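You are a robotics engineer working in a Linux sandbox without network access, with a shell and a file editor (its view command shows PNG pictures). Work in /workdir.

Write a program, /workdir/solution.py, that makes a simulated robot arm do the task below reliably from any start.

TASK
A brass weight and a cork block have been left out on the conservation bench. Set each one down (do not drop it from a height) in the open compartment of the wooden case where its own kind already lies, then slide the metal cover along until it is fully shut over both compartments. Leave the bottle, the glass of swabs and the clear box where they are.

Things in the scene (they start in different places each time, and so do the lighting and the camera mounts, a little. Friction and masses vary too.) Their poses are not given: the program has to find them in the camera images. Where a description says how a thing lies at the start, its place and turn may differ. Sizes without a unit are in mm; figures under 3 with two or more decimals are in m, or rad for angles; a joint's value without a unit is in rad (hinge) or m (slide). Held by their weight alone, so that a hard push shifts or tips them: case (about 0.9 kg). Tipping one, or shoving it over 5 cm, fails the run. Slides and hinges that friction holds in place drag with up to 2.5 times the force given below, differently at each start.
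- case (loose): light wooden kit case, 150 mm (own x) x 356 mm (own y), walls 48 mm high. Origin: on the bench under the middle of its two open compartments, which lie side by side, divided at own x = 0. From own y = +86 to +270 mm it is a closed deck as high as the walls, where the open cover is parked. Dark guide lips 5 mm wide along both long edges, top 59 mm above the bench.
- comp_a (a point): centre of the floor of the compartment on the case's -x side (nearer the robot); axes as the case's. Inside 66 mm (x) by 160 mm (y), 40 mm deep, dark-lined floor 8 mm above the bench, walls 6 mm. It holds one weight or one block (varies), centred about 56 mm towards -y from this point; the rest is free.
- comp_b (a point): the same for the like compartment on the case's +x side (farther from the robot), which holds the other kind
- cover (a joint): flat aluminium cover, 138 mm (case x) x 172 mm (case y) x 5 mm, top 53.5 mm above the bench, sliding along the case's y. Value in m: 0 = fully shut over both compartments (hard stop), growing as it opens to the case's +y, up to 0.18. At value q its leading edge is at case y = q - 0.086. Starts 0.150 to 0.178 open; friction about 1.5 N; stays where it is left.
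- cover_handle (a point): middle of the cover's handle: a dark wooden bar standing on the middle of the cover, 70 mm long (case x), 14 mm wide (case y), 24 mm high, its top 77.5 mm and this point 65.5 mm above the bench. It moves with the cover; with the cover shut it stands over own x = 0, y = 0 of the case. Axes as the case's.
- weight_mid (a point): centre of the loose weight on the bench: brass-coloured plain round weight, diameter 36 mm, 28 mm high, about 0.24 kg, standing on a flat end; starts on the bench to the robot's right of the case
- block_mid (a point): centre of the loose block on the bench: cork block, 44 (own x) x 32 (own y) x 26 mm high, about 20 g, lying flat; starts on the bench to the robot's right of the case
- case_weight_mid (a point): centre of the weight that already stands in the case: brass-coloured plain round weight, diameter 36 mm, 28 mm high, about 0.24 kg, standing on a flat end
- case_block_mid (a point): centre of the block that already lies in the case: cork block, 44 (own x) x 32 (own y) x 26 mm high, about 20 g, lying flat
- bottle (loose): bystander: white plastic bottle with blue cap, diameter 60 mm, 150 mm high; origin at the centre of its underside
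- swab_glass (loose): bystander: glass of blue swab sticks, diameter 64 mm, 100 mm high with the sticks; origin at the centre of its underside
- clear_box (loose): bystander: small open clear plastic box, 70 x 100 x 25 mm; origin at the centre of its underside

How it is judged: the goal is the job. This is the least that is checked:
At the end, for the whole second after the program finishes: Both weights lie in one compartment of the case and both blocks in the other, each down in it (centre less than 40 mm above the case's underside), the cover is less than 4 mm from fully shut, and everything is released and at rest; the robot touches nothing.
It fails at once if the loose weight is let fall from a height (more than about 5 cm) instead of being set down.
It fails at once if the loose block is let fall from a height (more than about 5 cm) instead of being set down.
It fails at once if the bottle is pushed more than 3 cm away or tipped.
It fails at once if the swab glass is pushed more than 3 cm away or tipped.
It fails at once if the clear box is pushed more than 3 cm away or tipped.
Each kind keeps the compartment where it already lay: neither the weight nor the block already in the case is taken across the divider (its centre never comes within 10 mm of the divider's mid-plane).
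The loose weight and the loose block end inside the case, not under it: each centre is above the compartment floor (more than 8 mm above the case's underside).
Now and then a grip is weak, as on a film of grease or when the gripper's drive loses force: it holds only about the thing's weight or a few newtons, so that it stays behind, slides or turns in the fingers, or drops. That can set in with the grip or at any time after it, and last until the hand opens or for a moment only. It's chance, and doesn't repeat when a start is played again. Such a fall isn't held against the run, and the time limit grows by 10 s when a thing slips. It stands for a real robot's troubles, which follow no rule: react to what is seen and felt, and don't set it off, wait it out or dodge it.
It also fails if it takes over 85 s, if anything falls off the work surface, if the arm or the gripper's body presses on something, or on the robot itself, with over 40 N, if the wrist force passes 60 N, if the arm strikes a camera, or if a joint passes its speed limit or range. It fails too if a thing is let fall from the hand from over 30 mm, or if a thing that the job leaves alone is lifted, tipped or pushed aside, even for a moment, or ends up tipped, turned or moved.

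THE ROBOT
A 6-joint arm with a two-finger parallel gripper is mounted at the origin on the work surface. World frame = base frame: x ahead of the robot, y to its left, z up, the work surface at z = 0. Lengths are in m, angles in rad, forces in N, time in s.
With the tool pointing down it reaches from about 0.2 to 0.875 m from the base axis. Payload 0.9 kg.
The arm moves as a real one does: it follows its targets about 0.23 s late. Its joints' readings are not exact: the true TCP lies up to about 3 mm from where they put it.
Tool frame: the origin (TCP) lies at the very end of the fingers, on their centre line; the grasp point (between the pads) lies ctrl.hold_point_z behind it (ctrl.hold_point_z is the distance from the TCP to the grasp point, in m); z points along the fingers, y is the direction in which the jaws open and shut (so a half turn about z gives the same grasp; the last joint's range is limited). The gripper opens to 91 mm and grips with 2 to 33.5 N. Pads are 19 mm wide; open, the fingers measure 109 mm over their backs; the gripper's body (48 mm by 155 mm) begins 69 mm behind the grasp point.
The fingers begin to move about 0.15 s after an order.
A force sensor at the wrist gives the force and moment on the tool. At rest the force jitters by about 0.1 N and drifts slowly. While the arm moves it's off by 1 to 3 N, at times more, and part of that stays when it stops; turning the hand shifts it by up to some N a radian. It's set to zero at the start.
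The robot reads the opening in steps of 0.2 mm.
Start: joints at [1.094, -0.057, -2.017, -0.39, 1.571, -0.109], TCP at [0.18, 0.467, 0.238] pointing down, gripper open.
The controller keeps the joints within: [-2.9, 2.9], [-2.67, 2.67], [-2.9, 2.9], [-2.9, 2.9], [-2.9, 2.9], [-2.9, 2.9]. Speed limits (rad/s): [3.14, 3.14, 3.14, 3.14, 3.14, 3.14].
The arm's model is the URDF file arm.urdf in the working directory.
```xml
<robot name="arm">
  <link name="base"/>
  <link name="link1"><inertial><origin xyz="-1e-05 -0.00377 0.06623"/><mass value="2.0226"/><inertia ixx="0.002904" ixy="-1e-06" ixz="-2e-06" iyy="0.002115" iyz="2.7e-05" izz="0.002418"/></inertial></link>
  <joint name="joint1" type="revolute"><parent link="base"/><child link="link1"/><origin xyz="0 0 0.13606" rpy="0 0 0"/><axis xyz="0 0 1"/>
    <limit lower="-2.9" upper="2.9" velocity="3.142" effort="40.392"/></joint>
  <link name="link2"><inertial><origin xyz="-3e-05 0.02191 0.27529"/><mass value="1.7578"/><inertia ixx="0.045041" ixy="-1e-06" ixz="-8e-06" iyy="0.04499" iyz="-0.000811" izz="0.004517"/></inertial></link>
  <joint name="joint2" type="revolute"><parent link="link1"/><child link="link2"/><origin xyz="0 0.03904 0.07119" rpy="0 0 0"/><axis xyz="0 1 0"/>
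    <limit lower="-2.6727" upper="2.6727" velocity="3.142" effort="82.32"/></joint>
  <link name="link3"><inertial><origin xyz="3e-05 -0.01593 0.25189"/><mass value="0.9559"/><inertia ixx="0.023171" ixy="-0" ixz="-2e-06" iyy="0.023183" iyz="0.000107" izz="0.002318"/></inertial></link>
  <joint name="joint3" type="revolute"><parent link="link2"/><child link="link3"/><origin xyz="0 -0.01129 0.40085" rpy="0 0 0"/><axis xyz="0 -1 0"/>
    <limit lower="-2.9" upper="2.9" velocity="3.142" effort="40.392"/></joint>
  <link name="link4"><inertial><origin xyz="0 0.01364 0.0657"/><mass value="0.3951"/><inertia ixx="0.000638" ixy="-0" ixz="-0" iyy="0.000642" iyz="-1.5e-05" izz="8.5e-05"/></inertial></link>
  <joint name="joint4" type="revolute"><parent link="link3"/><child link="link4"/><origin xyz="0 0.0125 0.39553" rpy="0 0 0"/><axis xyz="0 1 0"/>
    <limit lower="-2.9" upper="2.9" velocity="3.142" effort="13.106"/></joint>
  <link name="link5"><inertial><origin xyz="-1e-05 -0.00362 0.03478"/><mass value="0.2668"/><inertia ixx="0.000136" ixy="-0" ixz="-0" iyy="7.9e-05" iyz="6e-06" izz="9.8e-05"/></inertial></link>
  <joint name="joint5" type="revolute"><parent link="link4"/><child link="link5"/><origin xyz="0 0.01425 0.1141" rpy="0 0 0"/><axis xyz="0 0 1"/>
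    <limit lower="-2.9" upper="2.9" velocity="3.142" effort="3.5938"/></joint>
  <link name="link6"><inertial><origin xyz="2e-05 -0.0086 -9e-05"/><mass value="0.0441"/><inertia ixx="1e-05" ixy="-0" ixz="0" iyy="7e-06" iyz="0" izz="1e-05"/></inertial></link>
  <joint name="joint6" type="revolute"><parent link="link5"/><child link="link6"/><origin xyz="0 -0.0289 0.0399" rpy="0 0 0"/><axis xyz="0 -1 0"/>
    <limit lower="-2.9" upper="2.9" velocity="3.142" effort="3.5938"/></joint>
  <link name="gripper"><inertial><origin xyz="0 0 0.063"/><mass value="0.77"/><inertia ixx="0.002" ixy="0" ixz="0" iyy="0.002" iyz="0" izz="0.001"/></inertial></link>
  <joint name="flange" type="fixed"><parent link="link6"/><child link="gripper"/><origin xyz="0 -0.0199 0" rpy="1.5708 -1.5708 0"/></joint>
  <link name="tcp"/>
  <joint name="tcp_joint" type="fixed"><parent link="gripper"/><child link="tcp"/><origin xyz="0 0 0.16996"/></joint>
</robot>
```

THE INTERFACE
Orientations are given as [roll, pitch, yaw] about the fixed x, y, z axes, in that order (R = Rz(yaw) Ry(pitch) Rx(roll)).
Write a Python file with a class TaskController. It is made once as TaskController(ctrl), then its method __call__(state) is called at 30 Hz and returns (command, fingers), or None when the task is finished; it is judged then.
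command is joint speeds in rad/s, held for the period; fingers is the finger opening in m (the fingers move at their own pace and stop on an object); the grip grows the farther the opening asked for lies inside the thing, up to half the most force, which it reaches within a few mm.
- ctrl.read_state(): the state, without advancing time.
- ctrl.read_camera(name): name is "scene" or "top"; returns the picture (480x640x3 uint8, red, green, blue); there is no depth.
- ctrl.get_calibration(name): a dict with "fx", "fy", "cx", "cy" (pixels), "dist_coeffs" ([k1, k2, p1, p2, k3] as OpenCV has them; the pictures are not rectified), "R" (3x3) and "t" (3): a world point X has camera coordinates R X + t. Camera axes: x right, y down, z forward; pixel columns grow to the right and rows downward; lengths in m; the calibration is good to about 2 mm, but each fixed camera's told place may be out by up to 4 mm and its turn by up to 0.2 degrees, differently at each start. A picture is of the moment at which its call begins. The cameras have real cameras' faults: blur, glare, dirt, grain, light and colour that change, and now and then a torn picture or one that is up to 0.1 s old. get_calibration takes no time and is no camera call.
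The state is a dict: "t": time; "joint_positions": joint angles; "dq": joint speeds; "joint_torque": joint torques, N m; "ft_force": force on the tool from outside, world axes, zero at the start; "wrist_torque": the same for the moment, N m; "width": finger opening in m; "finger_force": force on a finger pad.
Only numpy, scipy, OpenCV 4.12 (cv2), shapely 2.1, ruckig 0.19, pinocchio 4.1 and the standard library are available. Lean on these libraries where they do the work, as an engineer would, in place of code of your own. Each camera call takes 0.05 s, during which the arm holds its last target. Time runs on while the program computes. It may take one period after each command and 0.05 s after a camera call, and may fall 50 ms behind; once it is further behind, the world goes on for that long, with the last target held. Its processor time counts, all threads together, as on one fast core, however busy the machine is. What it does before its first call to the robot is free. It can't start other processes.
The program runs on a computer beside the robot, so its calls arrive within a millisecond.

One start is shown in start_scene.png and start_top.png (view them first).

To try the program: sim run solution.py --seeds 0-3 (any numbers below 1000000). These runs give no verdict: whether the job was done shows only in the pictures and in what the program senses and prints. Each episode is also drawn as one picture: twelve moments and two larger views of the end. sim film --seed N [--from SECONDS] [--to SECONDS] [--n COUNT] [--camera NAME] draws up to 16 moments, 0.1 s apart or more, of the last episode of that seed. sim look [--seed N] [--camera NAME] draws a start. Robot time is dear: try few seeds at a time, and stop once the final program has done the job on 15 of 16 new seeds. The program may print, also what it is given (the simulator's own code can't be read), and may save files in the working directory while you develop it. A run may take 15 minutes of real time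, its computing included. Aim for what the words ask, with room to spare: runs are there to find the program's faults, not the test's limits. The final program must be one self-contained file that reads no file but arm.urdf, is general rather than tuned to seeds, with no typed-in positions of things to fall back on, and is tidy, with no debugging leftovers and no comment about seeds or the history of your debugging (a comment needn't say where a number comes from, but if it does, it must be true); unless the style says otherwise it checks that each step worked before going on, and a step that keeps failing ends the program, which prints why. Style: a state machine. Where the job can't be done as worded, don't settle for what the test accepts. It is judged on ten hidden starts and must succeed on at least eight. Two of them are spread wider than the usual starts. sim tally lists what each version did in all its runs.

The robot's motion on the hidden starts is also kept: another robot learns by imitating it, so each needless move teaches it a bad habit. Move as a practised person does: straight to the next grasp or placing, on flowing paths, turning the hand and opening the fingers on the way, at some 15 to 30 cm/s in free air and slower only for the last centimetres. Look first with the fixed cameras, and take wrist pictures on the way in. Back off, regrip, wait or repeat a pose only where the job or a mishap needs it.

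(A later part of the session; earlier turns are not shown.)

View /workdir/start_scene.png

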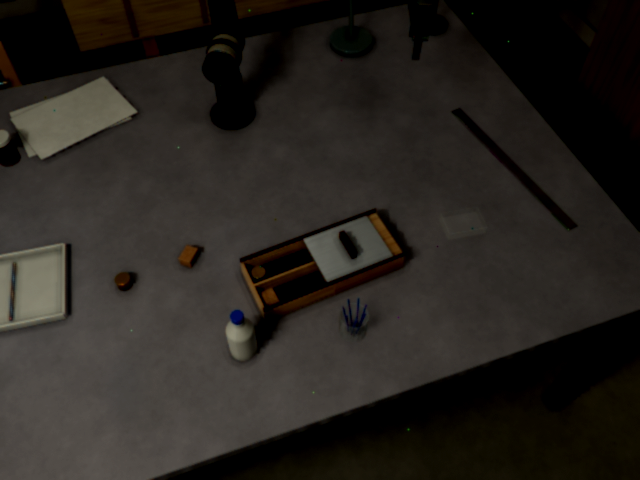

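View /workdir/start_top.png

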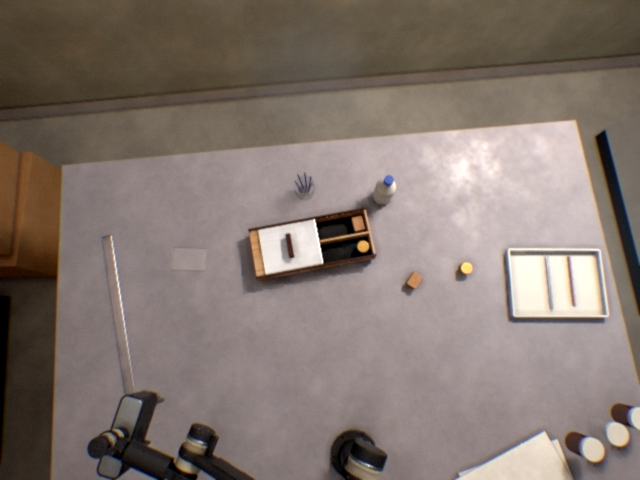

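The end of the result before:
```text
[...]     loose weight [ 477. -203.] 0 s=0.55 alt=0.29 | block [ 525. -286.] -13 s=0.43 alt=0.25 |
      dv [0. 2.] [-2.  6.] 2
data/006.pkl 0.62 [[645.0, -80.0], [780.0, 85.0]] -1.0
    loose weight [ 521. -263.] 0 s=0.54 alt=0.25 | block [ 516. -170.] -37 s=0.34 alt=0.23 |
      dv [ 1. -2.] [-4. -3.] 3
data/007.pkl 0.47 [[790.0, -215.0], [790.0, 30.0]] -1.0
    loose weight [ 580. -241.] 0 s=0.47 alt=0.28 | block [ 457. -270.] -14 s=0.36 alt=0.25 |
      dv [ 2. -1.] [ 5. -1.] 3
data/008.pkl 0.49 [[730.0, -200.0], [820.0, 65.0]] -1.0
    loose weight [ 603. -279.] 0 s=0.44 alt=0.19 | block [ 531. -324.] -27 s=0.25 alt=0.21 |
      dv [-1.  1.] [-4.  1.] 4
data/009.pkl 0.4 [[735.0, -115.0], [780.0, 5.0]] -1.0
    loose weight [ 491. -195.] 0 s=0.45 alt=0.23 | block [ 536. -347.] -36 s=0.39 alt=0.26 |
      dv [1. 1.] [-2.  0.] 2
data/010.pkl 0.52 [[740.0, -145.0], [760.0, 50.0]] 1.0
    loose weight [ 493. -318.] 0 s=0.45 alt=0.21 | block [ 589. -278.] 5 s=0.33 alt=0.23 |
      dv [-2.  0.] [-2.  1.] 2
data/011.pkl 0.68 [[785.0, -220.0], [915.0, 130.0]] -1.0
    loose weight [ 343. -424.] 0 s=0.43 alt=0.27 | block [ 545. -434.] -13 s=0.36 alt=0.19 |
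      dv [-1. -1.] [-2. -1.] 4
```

```bash
cd /workdir; cat > part_control.py <<'E'


# ---------------------------------------------------------------- planning
# A pose is (x, y, z, yaw) of the TCP, pointing down; at yaw 0 the jaws move along the world's y.

DT = 1 / 30
LAG_TICKS = 8                       # the arm follows its targets this much later
FREE_SPEED, NEAR_SPEED, TOUCH_SPEED, ACCELERATION = 0.29, 0.14, 0.04, 0.8
POSE_SCALE = np.array([1, 1, 1, 0.16])      # a radian of turn takes as long as this much travel
CRUISE_Z, HIGH_Z = 0.105, 0.20
TIP_GAP = 0.005                     # fingertips above the underside of the thing they grip


def at_height(pose, z):
    return np.array([pose[0], pose[1], z, pose[3]])


def curve(start, legs):
    """Points and speed limits along legs of (end pose, speed, corner cut before it, cut after it)."""
    poses = np.array([start] + [leg[0] for leg in legs])
    steps = np.diff(poses, axis=0)
    lengths = np.linalg.norm(steps * POSE_SCALE, axis=1) + 1e-9
    points, limits, used = [poses[0]], [legs[0][1]], 0.0
    u = np.linspace(0, 1, 25)[:, None]
    for i, (corner, speed, before, after) in enumerate(legs[:-1]):
        entry = corner - steps[i] * min(before / lengths[i], 1 - used)
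        used = min(after / lengths[i + 1], 0.5)
        points += list((1 - u) ** 2 * entry + 2 * u * (1 - u) * corner + u ** 2 * (corner + steps[i + 1] * used))
        limits += [speed] + [max(speed, legs[i + 1][1])] * (len(u) - 1)
    points, limits = np.array(points + [poses[-1]]), np.array(limits + [legs[-1][1]])
    arc = np.r_[0, np.cumsum(np.linalg.norm(np.diff(points, axis=0) * POSE_SCALE, axis=1) + 1e-9)]
    even = np.linspace(0, arc[-1], int(arc[-1] / 0.001) + 3)
    return resample(even, arc, points), limits[np.searchsorted(arc, even).clip(max=len(arc) - 1)]


def resample(at, knots, rows):
    return np.array([np.interp(at, knots, column) for column in rows.T]).T


def timed(points, limits):
    """One pose per period along a curve, from rest to rest, within the speed and acceleration limits."""
    scaled = points * POSE_SCALE
    ds = np.linalg.norm(scaled[1] - scaled[0]) + 1e-9
    bend = gaussian_filter1d(np.linalg.norm(np.diff(scaled, 2, axis=0), axis=1), 2) / ds ** 2
    v2 = np.r_[0, np.minimum(limits[1:-1] ** 2, 1.5 * ACCELERATION / (bend + 1e-6)), 0]
    ramp = 2 * ACCELERATION * ds * np.arange(len(v2))
    v2 = np.minimum(np.minimum.accumulate(v2 - ramp) + ramp, np.minimum.accumulate((v2 + ramp)[::-1])[::-1] - ramp)
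    v = np.sqrt(v2.clip(0))
    times = np.r_[0, np.cumsum(2 * ds / (v[1:] + v[:-1] + 1e-9))]
    poses = resample(np.arange(-DT, times[-1] + 3 * DT, DT), times, points)
    return gaussian_filter1d(poses, 1.0, axis=0, mode="nearest", radius=2)


def clearance(poses, opening, obstacles, reach=PAD_W / 2):
    """Per pose, the least distance from the fingers or the hand's body to the obstacles."""
    least = np.full(len(poses), np.inf)
    for half_x, half_y, rise in ((reach, opening / 2 + FINGER_T, 0.0), (BODY_HALF_X, BODY_HALF_Y, BODY_Z)):
        footprints = rectangle(poses, poses[:, 3], half_x, half_y)
        for outline, top in obstacles:
            above = np.maximum(poses[:, 2] + rise - top, 0)
            least = np.minimum(least, np.hypot(distance(footprints, outline), 3 * above))
    return least


def plan_route(start, goal, opening, obstacles, slow_for=0.012):
    """Up out of the surroundings, across round or over anything tall, and down, with rounded corners."""
    tall = [(outline, top) for outline, top in obstacles if top > HANDLE_Z + 0.005]

    def free_height(pose):
        near = [top for outline, top in obstacles
                if top < CRUISE_Z - 0.015 and outline.distance(Point(pose[:2])) < 0.085]
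        return max(near + [0.02]) + TIP_GAP + 0.008

    rise_to, fall_from = max(free_height(start), start[2]), free_height(goal)
    across = goal[:2] - start[:2]
    aside = np.r_[across[1], -across[0], 0, 0] / (np.linalg.norm(across) + 1e-9)
    aside *= -np.sign(aside[:2] @ (start + goal)[:2])
    wanted = min(0.015, clearance(np.array([start, goal]), opening, tall, 0.022).min() - 0.002)
    best = None
    for z, detour, cut in ((CRUISE_Z, 0, 0.07), (CRUISE_Z, 0.05, 0.07), (CRUISE_Z, 0, 0.02), (CRUISE_Z, 0.1, 0.04),
                           (CRUISE_Z, -0.06, 0.04), (HIGH_Z, 0, 0.02)):
        z = max(z, goal[2])
        legs = [(at_height(start, z), FREE_SPEED, min(z - rise_to, cut), cut)] if start[2] < z - 0.005 else []
        if detour:
            middle = (start + goal) / 2 + detour * aside
            legs.append((at_height(middle, max(z, middle[2])), FREE_SPEED, 0.08, 0.08))
        if goal[2] < z:
            legs += [(at_height(goal, z), FREE_SPEED, cut, min(z - fall_from, cut)),
                     (at_height(goal, goal[2] + slow_for), NEAR_SPEED, 0, 0)]
        points, limits = curve(start, legs + [(goal, TOUCH_SPEED if goal[2] < z else FREE_SPEED, 0, 0)])
        room = clearance(points[::10], opening, tall, 0.022).min()
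        if best is None or room > best[0]:
            best = room, points, limits
        if room >= wanted:
            break
    return timed(*best[1:])


@dataclass
class Grasp:
    thing: Thing
    pose: np.ndarray
    opening: float
    cost: float


def plan_grasp(thing, bench, extra_opening=0.0):
    """The grasp with most room round it and the least turn on the way to the case, or None."""
    size_x, size_y, size_z = thing.shape.size
    if thing.shape.round:
        ways = [(bench.case.yaw + turn, size_x, 0.0) for turn in spread(np.radians(10), 9)]
    else:
        # The jaws lie along the compartment, so the narrower side should be the one across them.
        ways = [(thing.yaw, size_y, 0.15 * (size_x > size_y) + 1.5 * (size_x > 0.04)),
                (thing.yaw + np.pi / 2, size_x, 0.0)]
    obstacles, best = bench.obstacles(but=thing), None
    turns = np.array([wrap(yaw - bench.case.yaw, np.pi) for yaw, _, _ in ways])
    for tip, (play, play_cost) in itertools.product(
            (TIP_GAP, size_z - 0.012), ((0.028 + extra_opening, 0.0), (0.020, 0.6), (0.012, 2.0))):
        for width in {width for _, width, _ in ways}:
            rows = [i for i, way in enumerate(ways) if way[1] == width]
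            poses = np.array([[*thing.centre[:2], thing.bottom + tip, bench.case.yaw + turns[i]] for i in rows])
            opening = min(width + play, MAX_OPEN)
            for i, pose, room in zip(rows, poses, clearance(poses, opening, obstacles)):
                cost = (ways[i][2] + play_cost + 2.0 * (tip > TIP_GAP) + 0.4 * abs(turns[i])
                        + 6 * max(0.0, 1 - room / 0.016) ** 2)
                if room > 0 and (best is None or cost < best.cost):
                    best = Grasp(thing, pose, opening, cost)
        if best is not None and best.cost < 0.65:
            break
    return best


# ---------------------------------------------------------------- the robot

class Arm:
    """Turns TCP poses into joint speeds and keeps track of what the robot senses."""

    DOWN = np.diag([1.0, -1.0, -1.0])
    JOINT_SPEED = 2.6

    def __init__(self):
        self.model = pin.buildModelFromUrdf("arm.urdf")
        self.data, self.tcp = self.model.createData(), self.model.getFrameId("tcp")
        self.forces = deque(maxlen=60)
        self.joint_target = self.target = self.pose = self.state = None
        self.fingers = MAX_OPEN

    def sense(self, state):
        self.state = state
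        q = np.asarray(state["joint_positions"], float)
        pin.framesForwardKinematics(self.model, self.data, q)
        frame = self.data.oMf[self.tcp]
        yaw = np.arctan2(frame.rotation[1, 0], frame.rotation[0, 0])
        self.pose = np.r_[frame.translation, q[0] + wrap(yaw - q[0], 2 * np.pi)]
        self.forces.append(np.asarray(state["ft_force"], float))
        if self.target is None:
            self.joint_target, self.target = q.copy(), self.pose.copy()

    @property
    def width(self):
        return self.state["width"]

    def force(self, ticks=2):
        return np.mean(list(self.forces)[-ticks:], axis=0)

    def drive(self, pose):
        goal, q = pin.SE3(rot_z(pose[3]) @ self.DOWN, pose[:3]), self.joint_target.copy()
        for _ in range(3):
            jacobian = pin.computeFrameJacobian(self.model, self.data, q, self.tcp, pin.LOCAL)
            pin.framesForwardKinematics(self.model, self.data, q)
            error = pin.log(self.data.oMf[self.tcp].actInv(goal)).vector
            q += jacobian.T @ np.linalg.solve(jacobian @ jacobian.T + 1e-5 * np.eye(6), error)
        q = q.clip(self.model.lowerPositionLimit + 0.03, self.model.upperPositionLimit - 0.03)
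        speeds = (q - self.joint_target) / DT
        speeds /= max(1.0, np.abs(speeds).max() / self.JOINT_SPEED)
        self.joint_target, self.target = self.joint_target + speeds * DT, np.array(pose)
        return speeds, self.fingers

    def follow(self, poses, *watches):
        """Run along the poses; stop early and return the event if a watch reports one."""
        for pose in poses:
            for watch in watches:
                if event := watch():
                    return event
            yield self.drive(pose)
        return None

    def hold(self, seconds, *watches):
        return (yield from self.follow([self.target] * round(seconds / DT), *watches))

    def brake(self, velocity):
        """Come smoothly to rest from a velocity given per period."""
        yield from self.follow(self.target + np.cumsum(np.linspace(0.8, 0, 5))[:, None] * velocity)

    def give_way(self, offset=ANY):
        """Take the target back to where the hand is, so that it stops pressing."""
        yield from self.follow(np.linspace(self.target, self.pose + np.r_[offset, 0], 4)[1:])


# ---------------------------------------------------------------- the task

MAX_TRIES = 5
GRIP_ORDER, FIRM_GRIP = 0.015, 8.0
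BUMP_FORCE = 9.0
PUSH_OPENING, PUSH_Z = 0.044, COVER_Z + 0.009
LOOK_RADIUS, LOOK_Z = 0.28, 0.15


class TaskController:
    """State machine. Each state is a generator that yields commands and returns the next state."""

    def __init__(self, ctrl):
        self.ctrl, self.arm = ctrl, Arm()
        self.bench = self.first_views = self.grasp = None
        self.held_width = 0.0
        self.slot_shift = 0.0
        self.tries = Counter()
        self.machine = self.run()

    def __call__(self, state):
        self.arm.sense(state)
        return next(self.machine, None)

    def run(self):
        state = self.look
        try:
            while state is not None:
                state = yield from state()
        except GiveUp as reason:
            print(f"Stopped: {reason}.")

    # ---- helpers

    @property
    def kind(self):
        return self.grasp.thing.shape.kind

    def count_failure(self, step, why):
        self.tries[step] += 1
        if self.tries[step] >= MAX_TRIES:
            raise GiveUp(f"{step} failed {MAX_TRIES} times, last because {why}")
        print(f"{self.arm.state['t']:.1f} s: {step}: {why}.")

    def take_views(self, names=CAMERAS, count=3):
        frames = [[self.ctrl.read_camera(name) for name in names] for _ in range(count)]
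        return [View(series, self.ctrl.get_calibration(name)) for name, series in zip(names, zip(*frames))]

    def route(self, goal, **options):
        held = self.grasp.thing if self.grasp else None
        opening = max(self.arm.fingers, self.held_width)
        return plan_route(self.arm.target, goal, opening, self.bench.obstacles(but=held), **options)

    def bumped(self):
        """A sudden rise of the wrist force over its recent level."""
        if np.linalg.norm(self.arm.force() - np.median(self.arm.forces, axis=0)) > BUMP_FORCE:
            return "bumped"

    def lost(self):
        if self.arm.width < self.held_width - 0.006:
            return "lost"

    # ---- states

    def look(self):
        self.first_views = self.take_views(count=3 + 2 * self.tries["looking"])
        self.bench = survey(self.first_views)
        if self.bench is not None:
            return self.choose
        self.count_failure("looking", "the case, the weights or the blocks were not made out")
        yield from self.arm.hold(0.3)
        return self.look

    def choose(self):
        """Take the thing with the better grasp next; when none is left, go for the cover."""
        self.grasp, self.held_width, self.slot_shift = None, 0.0, 0.0
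        if not self.bench.loose:
            return self.reach_handle
        grasps = [plan_grasp(thing, self.bench, 0.008 * self.tries[f"picking the {kind}"])
                  for kind, thing in self.bench.loose.items()]
        if not any(grasps):
            raise GiveUp(f"the fingers have no room round the {' or the '.join(self.bench.loose)}")
        self.grasp = min(filter(None, grasps),
                         key=lambda g: g.cost + 10 * np.linalg.norm(g.pose[:2] - self.arm.target[:2]) * 0.2)
        return self.reach
        yield

    def reach(self):
        arm = self.arm
        path = self.route(self.grasp.pose, slow_for=0.008)
        clear = int(np.argmax(path[:, 2] > min(LIP_Z + 0.015, path[:, 2].max() - 0.001))) + LAG_TICKS // 2
        event = yield from arm.follow(path[:clear], self.bumped)
        if not event:
            arm.fingers = self.grasp.opening
            event = yield from arm.follow(path[clear:], self.bumped)
        if event:
            yield from arm.give_way(0.01 * EZ)
            self.count_failure(f"picking the {self.kind}", "the hand met something on the way")
            return self.look_again
        return self.grip

    def grip(self):
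        arm = self.arm
        arm.fingers, widths = GRIP_ORDER, deque(maxlen=3)

        def firm():
            widths.append(arm.width)
            return arm.state["finger_force"] > FIRM_GRIP and np.ptp(widths) < 0.0005

        is_firm = yield from arm.hold(0.9, firm)
        fits = min(abs(arm.width - size) for size in self.grasp.thing.shape.size) < 0.003
        if is_firm and fits:
            self.held_width = arm.width
            return self.carry
        self.count_failure(f"picking the {self.kind}",
                           f"the grip was {arm.width * 1000:.0f} mm wide at {arm.state['finger_force']:.0f} N")
        arm.fingers = self.grasp.opening
        yield from arm.hold(0.8, lambda: arm.width > arm.fingers - 0.004)
        return self.grip if fits else self.look_again

    def carry(self):
        """Bring the thing to its slot and lower it on to the floor."""
        arm, case, grasp = self.arm, self.bench.case, self.grasp
        slot = self.bench.slot(self.kind) + rot_z(case.yaw) @ [self.slot_shift, 0, 0]
        tip = grasp.pose[2] - grasp.thing.bottom
        goal = np.r_[slot + (tip - 0.001) * EZ, case.yaw]
        path = self.route(goal)
        event = yield from arm.follow(path, self.lost, self.bumped)
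        if not event:
            event = yield from arm.hold(0.4, self.lost, self.bumped, lambda: arm.pose[2] < goal[2] + 0.003 and "down")
        underside = arm.pose[2] - tip
        if event == "lost":
            i = np.linalg.norm(path - arm.target, axis=1).argmin()
            yield from arm.brake((path[i] - path[max(i - 1, 0)]) * [1, 1, path[i, 2] > path[max(i - 1, 0), 2], 1])
            self.count_failure(f"carrying the {self.kind}", "it slipped from the fingers")
            return self.look_again
        if event == "bumped" and (underside > WALL_Z - 0.012 or np.linalg.norm((arm.pose - goal)[:2]) > 0.01):
            yield from arm.give_way(0.01 * EZ)
            self.count_failure(f"placing the {self.kind}", f"it met something {underside * 1000:.0f} mm up")
            on_lip = underside > (LIP_Z + WALL_Z) / 2
            self.slot_shift += self.bench.sides[self.kind] * (-0.007 if on_lip else 0.007)
            return self.carry
        if event == "bumped":
            yield from arm.give_way()
        grasp.thing.centre = slot + grasp.thing.shape.size[2] / 2 * EZ
        grasp.thing.yaw += case.yaw - grasp.pose[3]
        return self.release

    def release(self):
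        arm, thing = self.arm, self.grasp.thing
        as_gripped = arm.pose[2] - FLOOR_Z < thing.shape.size[2] - 0.009
        arm.fingers = self.held_width + 0.010
        if not (yield from arm.hold(1.5, lambda: arm.width > self.held_width + 0.002)):
            raise GiveUp(f"the fingers did not let go of the {self.kind}")
        if not as_gripped:
            self.count_failure(f"placing the {self.kind}", "it had shifted in the fingers")
            return self.look_again
        self.bench.stowed[self.kind] = self.bench.loose.pop(self.kind)
        return self.choose

    def stand_back(self):
        """Draw the arm in towards its base, out of both cameras' way, and find the case anew."""
        arm, bench = self.arm, self.bench
        bearing = np.arctan2(arm.target[1], arm.target[0])
        goal = np.r_[rot_z(bearing) @ [LOOK_RADIUS, 0, LOOK_Z], bench.case.yaw]
        yield from arm.follow(self.route(goal))
        yield from arm.hold(0.1)
        views = self.take_views()
        case = find_case(views, bench.case, CAMERA_TRUST) or bench.case
        for thing in (*bench.residents.values(), *bench.stowed.values()):
            thing.centre = case.world(*bench.case.local(thing.centre))
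        bench.case = case
        return views

    def look_again(self):
        """Find out where the thing in hand has ended up."""
        bench, kind = self.bench, self.kind
        views = yield from self.stand_back()
        while (thing := find_again(views, self.first_views, bench, kind)) is None:
            self.count_failure(f"looking for the {kind}", "it was not to be seen")
            yield from self.arm.hold(0.5)
            views = self.take_views(count=5)
            find_case(views, bench.case, CAMERA_TRUST)
        del bench.loose[kind]
        (bench.stowed if bench.is_stowed(thing) else bench.loose)[kind] = thing
        return self.choose

    def push_pose(self, opening):
        """Where the trailing finger's pad touches the handle at a given opening of the cover."""
        case = self.bench.case
        return np.r_[case.world(0, opening + HANDLE_HALF_Y - PUSH_OPENING / 2, PUSH_Z), case.yaw]

    def reach_handle(self):
        """Lower the open fingers astride the handle."""
        arm, case = self.arm, self.bench.case
        path = self.route(np.r_[case.world(0, case.opening, PUSH_Z), case.yaw], slow_for=0.003)
        clear = int(np.argmax(path[:, 2] > LIP_Z))
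        event = yield from arm.follow(path[:clear], self.bumped)
        if not event:
            arm.fingers = PUSH_OPENING
            event = yield from arm.follow(path[clear:], self.bumped)
        if not event:
            return self.slide
        yield from arm.give_way(0.01 * EZ)
        self.count_failure("shutting the cover", "the fingers met something on the way to the handle")
        yield from self.stand_back()
        return self.reach_handle

    def slide(self):
        arm, case = self.arm, self.bench.case
        along = rot_z(case.yaw)[:, 1]
        legs = [(self.push_pose(case.opening - 0.006), 0.07, 0, 0), (self.push_pose(0.014), 0.17, 0, 0), (self.push_pose(-0.008), 0.02, 0, 0)]
        yield from arm.follow(timed(*curve(arm.target, legs)), self.bumped)
        yield from arm.hold(0.3, self.bumped)
        yield from arm.give_way(0.004 * along)
        return self.check_cover

    def check_cover(self):
        arm = self.arm
        yield from arm.follow(timed(*curve(arm.target, [(at_height(arm.target, 0.13), FREE_SPEED, 0, 0)])))
        yield from arm.hold(0.1)
        views = self.take_views()
        print([fit_case([v], replace(self.bench.case, opening=0.0)) for v in views], self.bench.case)
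        return None
E
cat > part_dev.py <<'E'


import pickle, os, time
_Base = TaskController
class _Ctrl:
    def __init__(s, c, log): s.c, s.log = c, log
    def read_camera(s, n):
        im = s.c.read_camera(n); s.log['pics'].append((len(s.log['rows']), n, im)); return im
    def __getattr__(s, k): return getattr(s.c, k)
class TaskController(_Base):
    def __init__(s, ctrl):
        s.log = {'pics': [], 'rows': [], 'states': []}
        _Base.__init__(s, _Ctrl(ctrl, s.log)); s.last = None
    def __call__(s, st):
        out = _Base.__call__(s, st)
        g = s.machine.gi_yieldfrom
        name = g.gi_code.co_name if g else 'end'
        if name != s.last:
            s.last = name; s.log['states'].append(f"{name}@{st['t']:.1f}")
            if name == 'reach':
                t = s.grasp.thing
                s.log['states'].append(f"[{s.kind} {t.shape.size if not t.shape.as_found else ''} {(t.centre*1e3).round()} s{t.score:.2f} turn{np.degrees(s.grasp.pose[3]-s.bench.case.yaw):.0f} op{s.grasp.opening*1e3:.0f} c{s.grasp.cost:.1f}]")
            if name == 'carry': s.log['states'].append(f"[w{s.held_width*1e3:.1f}]")
        s.log['rows'].append(dict(st, name=name, pose=s.arm.pose, target=s.arm.target, fingers=s.arm.fingers, case=s.bench and (s.bench.case.origin, s.bench.case.yaw, s.bench.case.opening)))
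        if out is None:
            for n in CAMERAS: s.log[n + '_cal'] = s.ctrl.get_calibration(n)
            tag = f"{int(abs(s.log['top_cal']['t'][0])*1e7)%100000:05d}"
            print(tag, *s.log['states'])
            pickle.dump(s.log, open(f'log/{tag}.pkl', 'wb'))
        return out
E
cat > build.sh <<'E'
cat part_vision.py part_control.py > solution.py; cat solution.py part_dev.py > dev.py
E
sh build.sh; sim run dev.py --seeds 0-2
```

```text
seed 0: ran (26.92 s, 0.79 s of it while the program computed)
  peaks (forces smoothed over 0.04 s; joint_speed as a share of its limit): {'wrist_N': 6.2, 'joint_speed': 0.33}
  printed:
    6.0 s: carrying the weight: it slipped from the fingers.
    [([Case(origin=array([ 0.50445, -0.14124,  0.     ]), yaw=np.float64(-0.19151292519943297), opening=0.001999999999999994)], np.float64(0.2246296753371335)), ([Case(origin=array([ 0.49545, -0.13924,  0.     ]), yaw=np.float64(-0.184512925199433), opening=-4.336808689942018e-18)], np.float64(0.3797761449484892))] Case(origin=array([ 0.50095, -0.13374,  0.     ]), yaw=np.float64(-0.21951292519943297), opening=0.17149999999999985)
    52127 reach@0.0 [weight  [ 390. -396.   14.] s0.42 turn0 op64 c0.0] grip@4.9 carry@5.3 [w35.6] look_again@6.0 reach@7.7 [weight  [ 390. -393.   14.] s0.43 turn0 op64 c0.0] grip@10.3 carry@10.8 [w35.4] release@13.7 reach@13.9 [block  [ 592. -329.   13.] s0.37 turn-44 op72 c0.3] grip@16.3 carry@16.7 [w43.7] release@19.4 reach_handle@19.6 slide@21.3 check_cover@24.3 end@25.2
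seed 1: ran (22.45 s, 0.38 s of it while the program computed)
  peaks (forces smoothed over 0.04 s; joint_speed as a share of its limit): {'wrist_N': 5.61, 'joint_speed': 0.43}
  printed:
    [([Case(origin=array([0.64447, 0.02358, 0.     ]), yaw=np.float64(0.22325292519943293), opening=0.0009999999999999948)], np.float64(0.18995284633907522)), ([Case(origin=array([0.65247, 0.02058, 0.     ]), yaw=np.float64(0.23325292519943291), opening=-0.003000000000000002)], np.float64(0.2848013480689662))] Case(origin=array([0.64547, 0.02408, 0.     ]), yaw=np.float64(0.19525292519943294), opening=0.15499999999999986)
    79525 reach@0.0 [weight  [ 645. -245.   14.] s0.43 turn0 op64 c0.0] grip@4.7 carry@5.2 [w35.4] release@8.1 reach@8.3 [block  [ 498. -341.   13.] s0.36 turn78 op72 c0.5] grip@11.4 carry@11.8 [w43.7] release@15.2 reach_handle@15.4 slide@17.0 check_cover@20.0 end@20.8
seed 2: ran (21.81 s, 0.51 s of it while the program computed)
  peaks (forces smoothed over 0.04 s; joint_speed as a share of its limit): {'wrist_N': 4.55, 'joint_speed': 0.53}
  printed:
    [([Case(origin=array([ 0.5566 , -0.10817,  0.     ]), yaw=np.float64(-0.16969292519943296), opening=0.002999999999999993)], np.float64(0.25094315172167414)), ([Case(origin=array([ 0.5581 , -0.10317,  0.     ]), yaw=np.float64(-0.14869292519943295), opening=-4.336808689942018e-18)], np.float64(0.3612680603351411))] Case(origin=array([ 0.5581 , -0.10067,  0.     ]), yaw=np.float64(-0.17769292519943294), opening=0.16399999999999984)
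    89023 reach@0.0 [weight  [ 590. -246.   14.] s0.48 turn-40 op64 c0.3] grip@4.7 carry@5.2 [w35.4] release@7.8 reach@8.0 [block  [ 344. -286.   13.] s0.33 turn87 op72 c0.6] grip@10.8 carry@11.3 [w43.7] release@14.2 reach_handle@14.4 slide@16.1 check_cover@19.1 end@19.9
seed 0 drawn, picture: /workdir/pics/film_16_0.png
seed 1 drawn, picture: /workdir/pics/film_16_1.png
seed 2 drawn, picture: /workdir/pics/film_16_2.png
3 run
```

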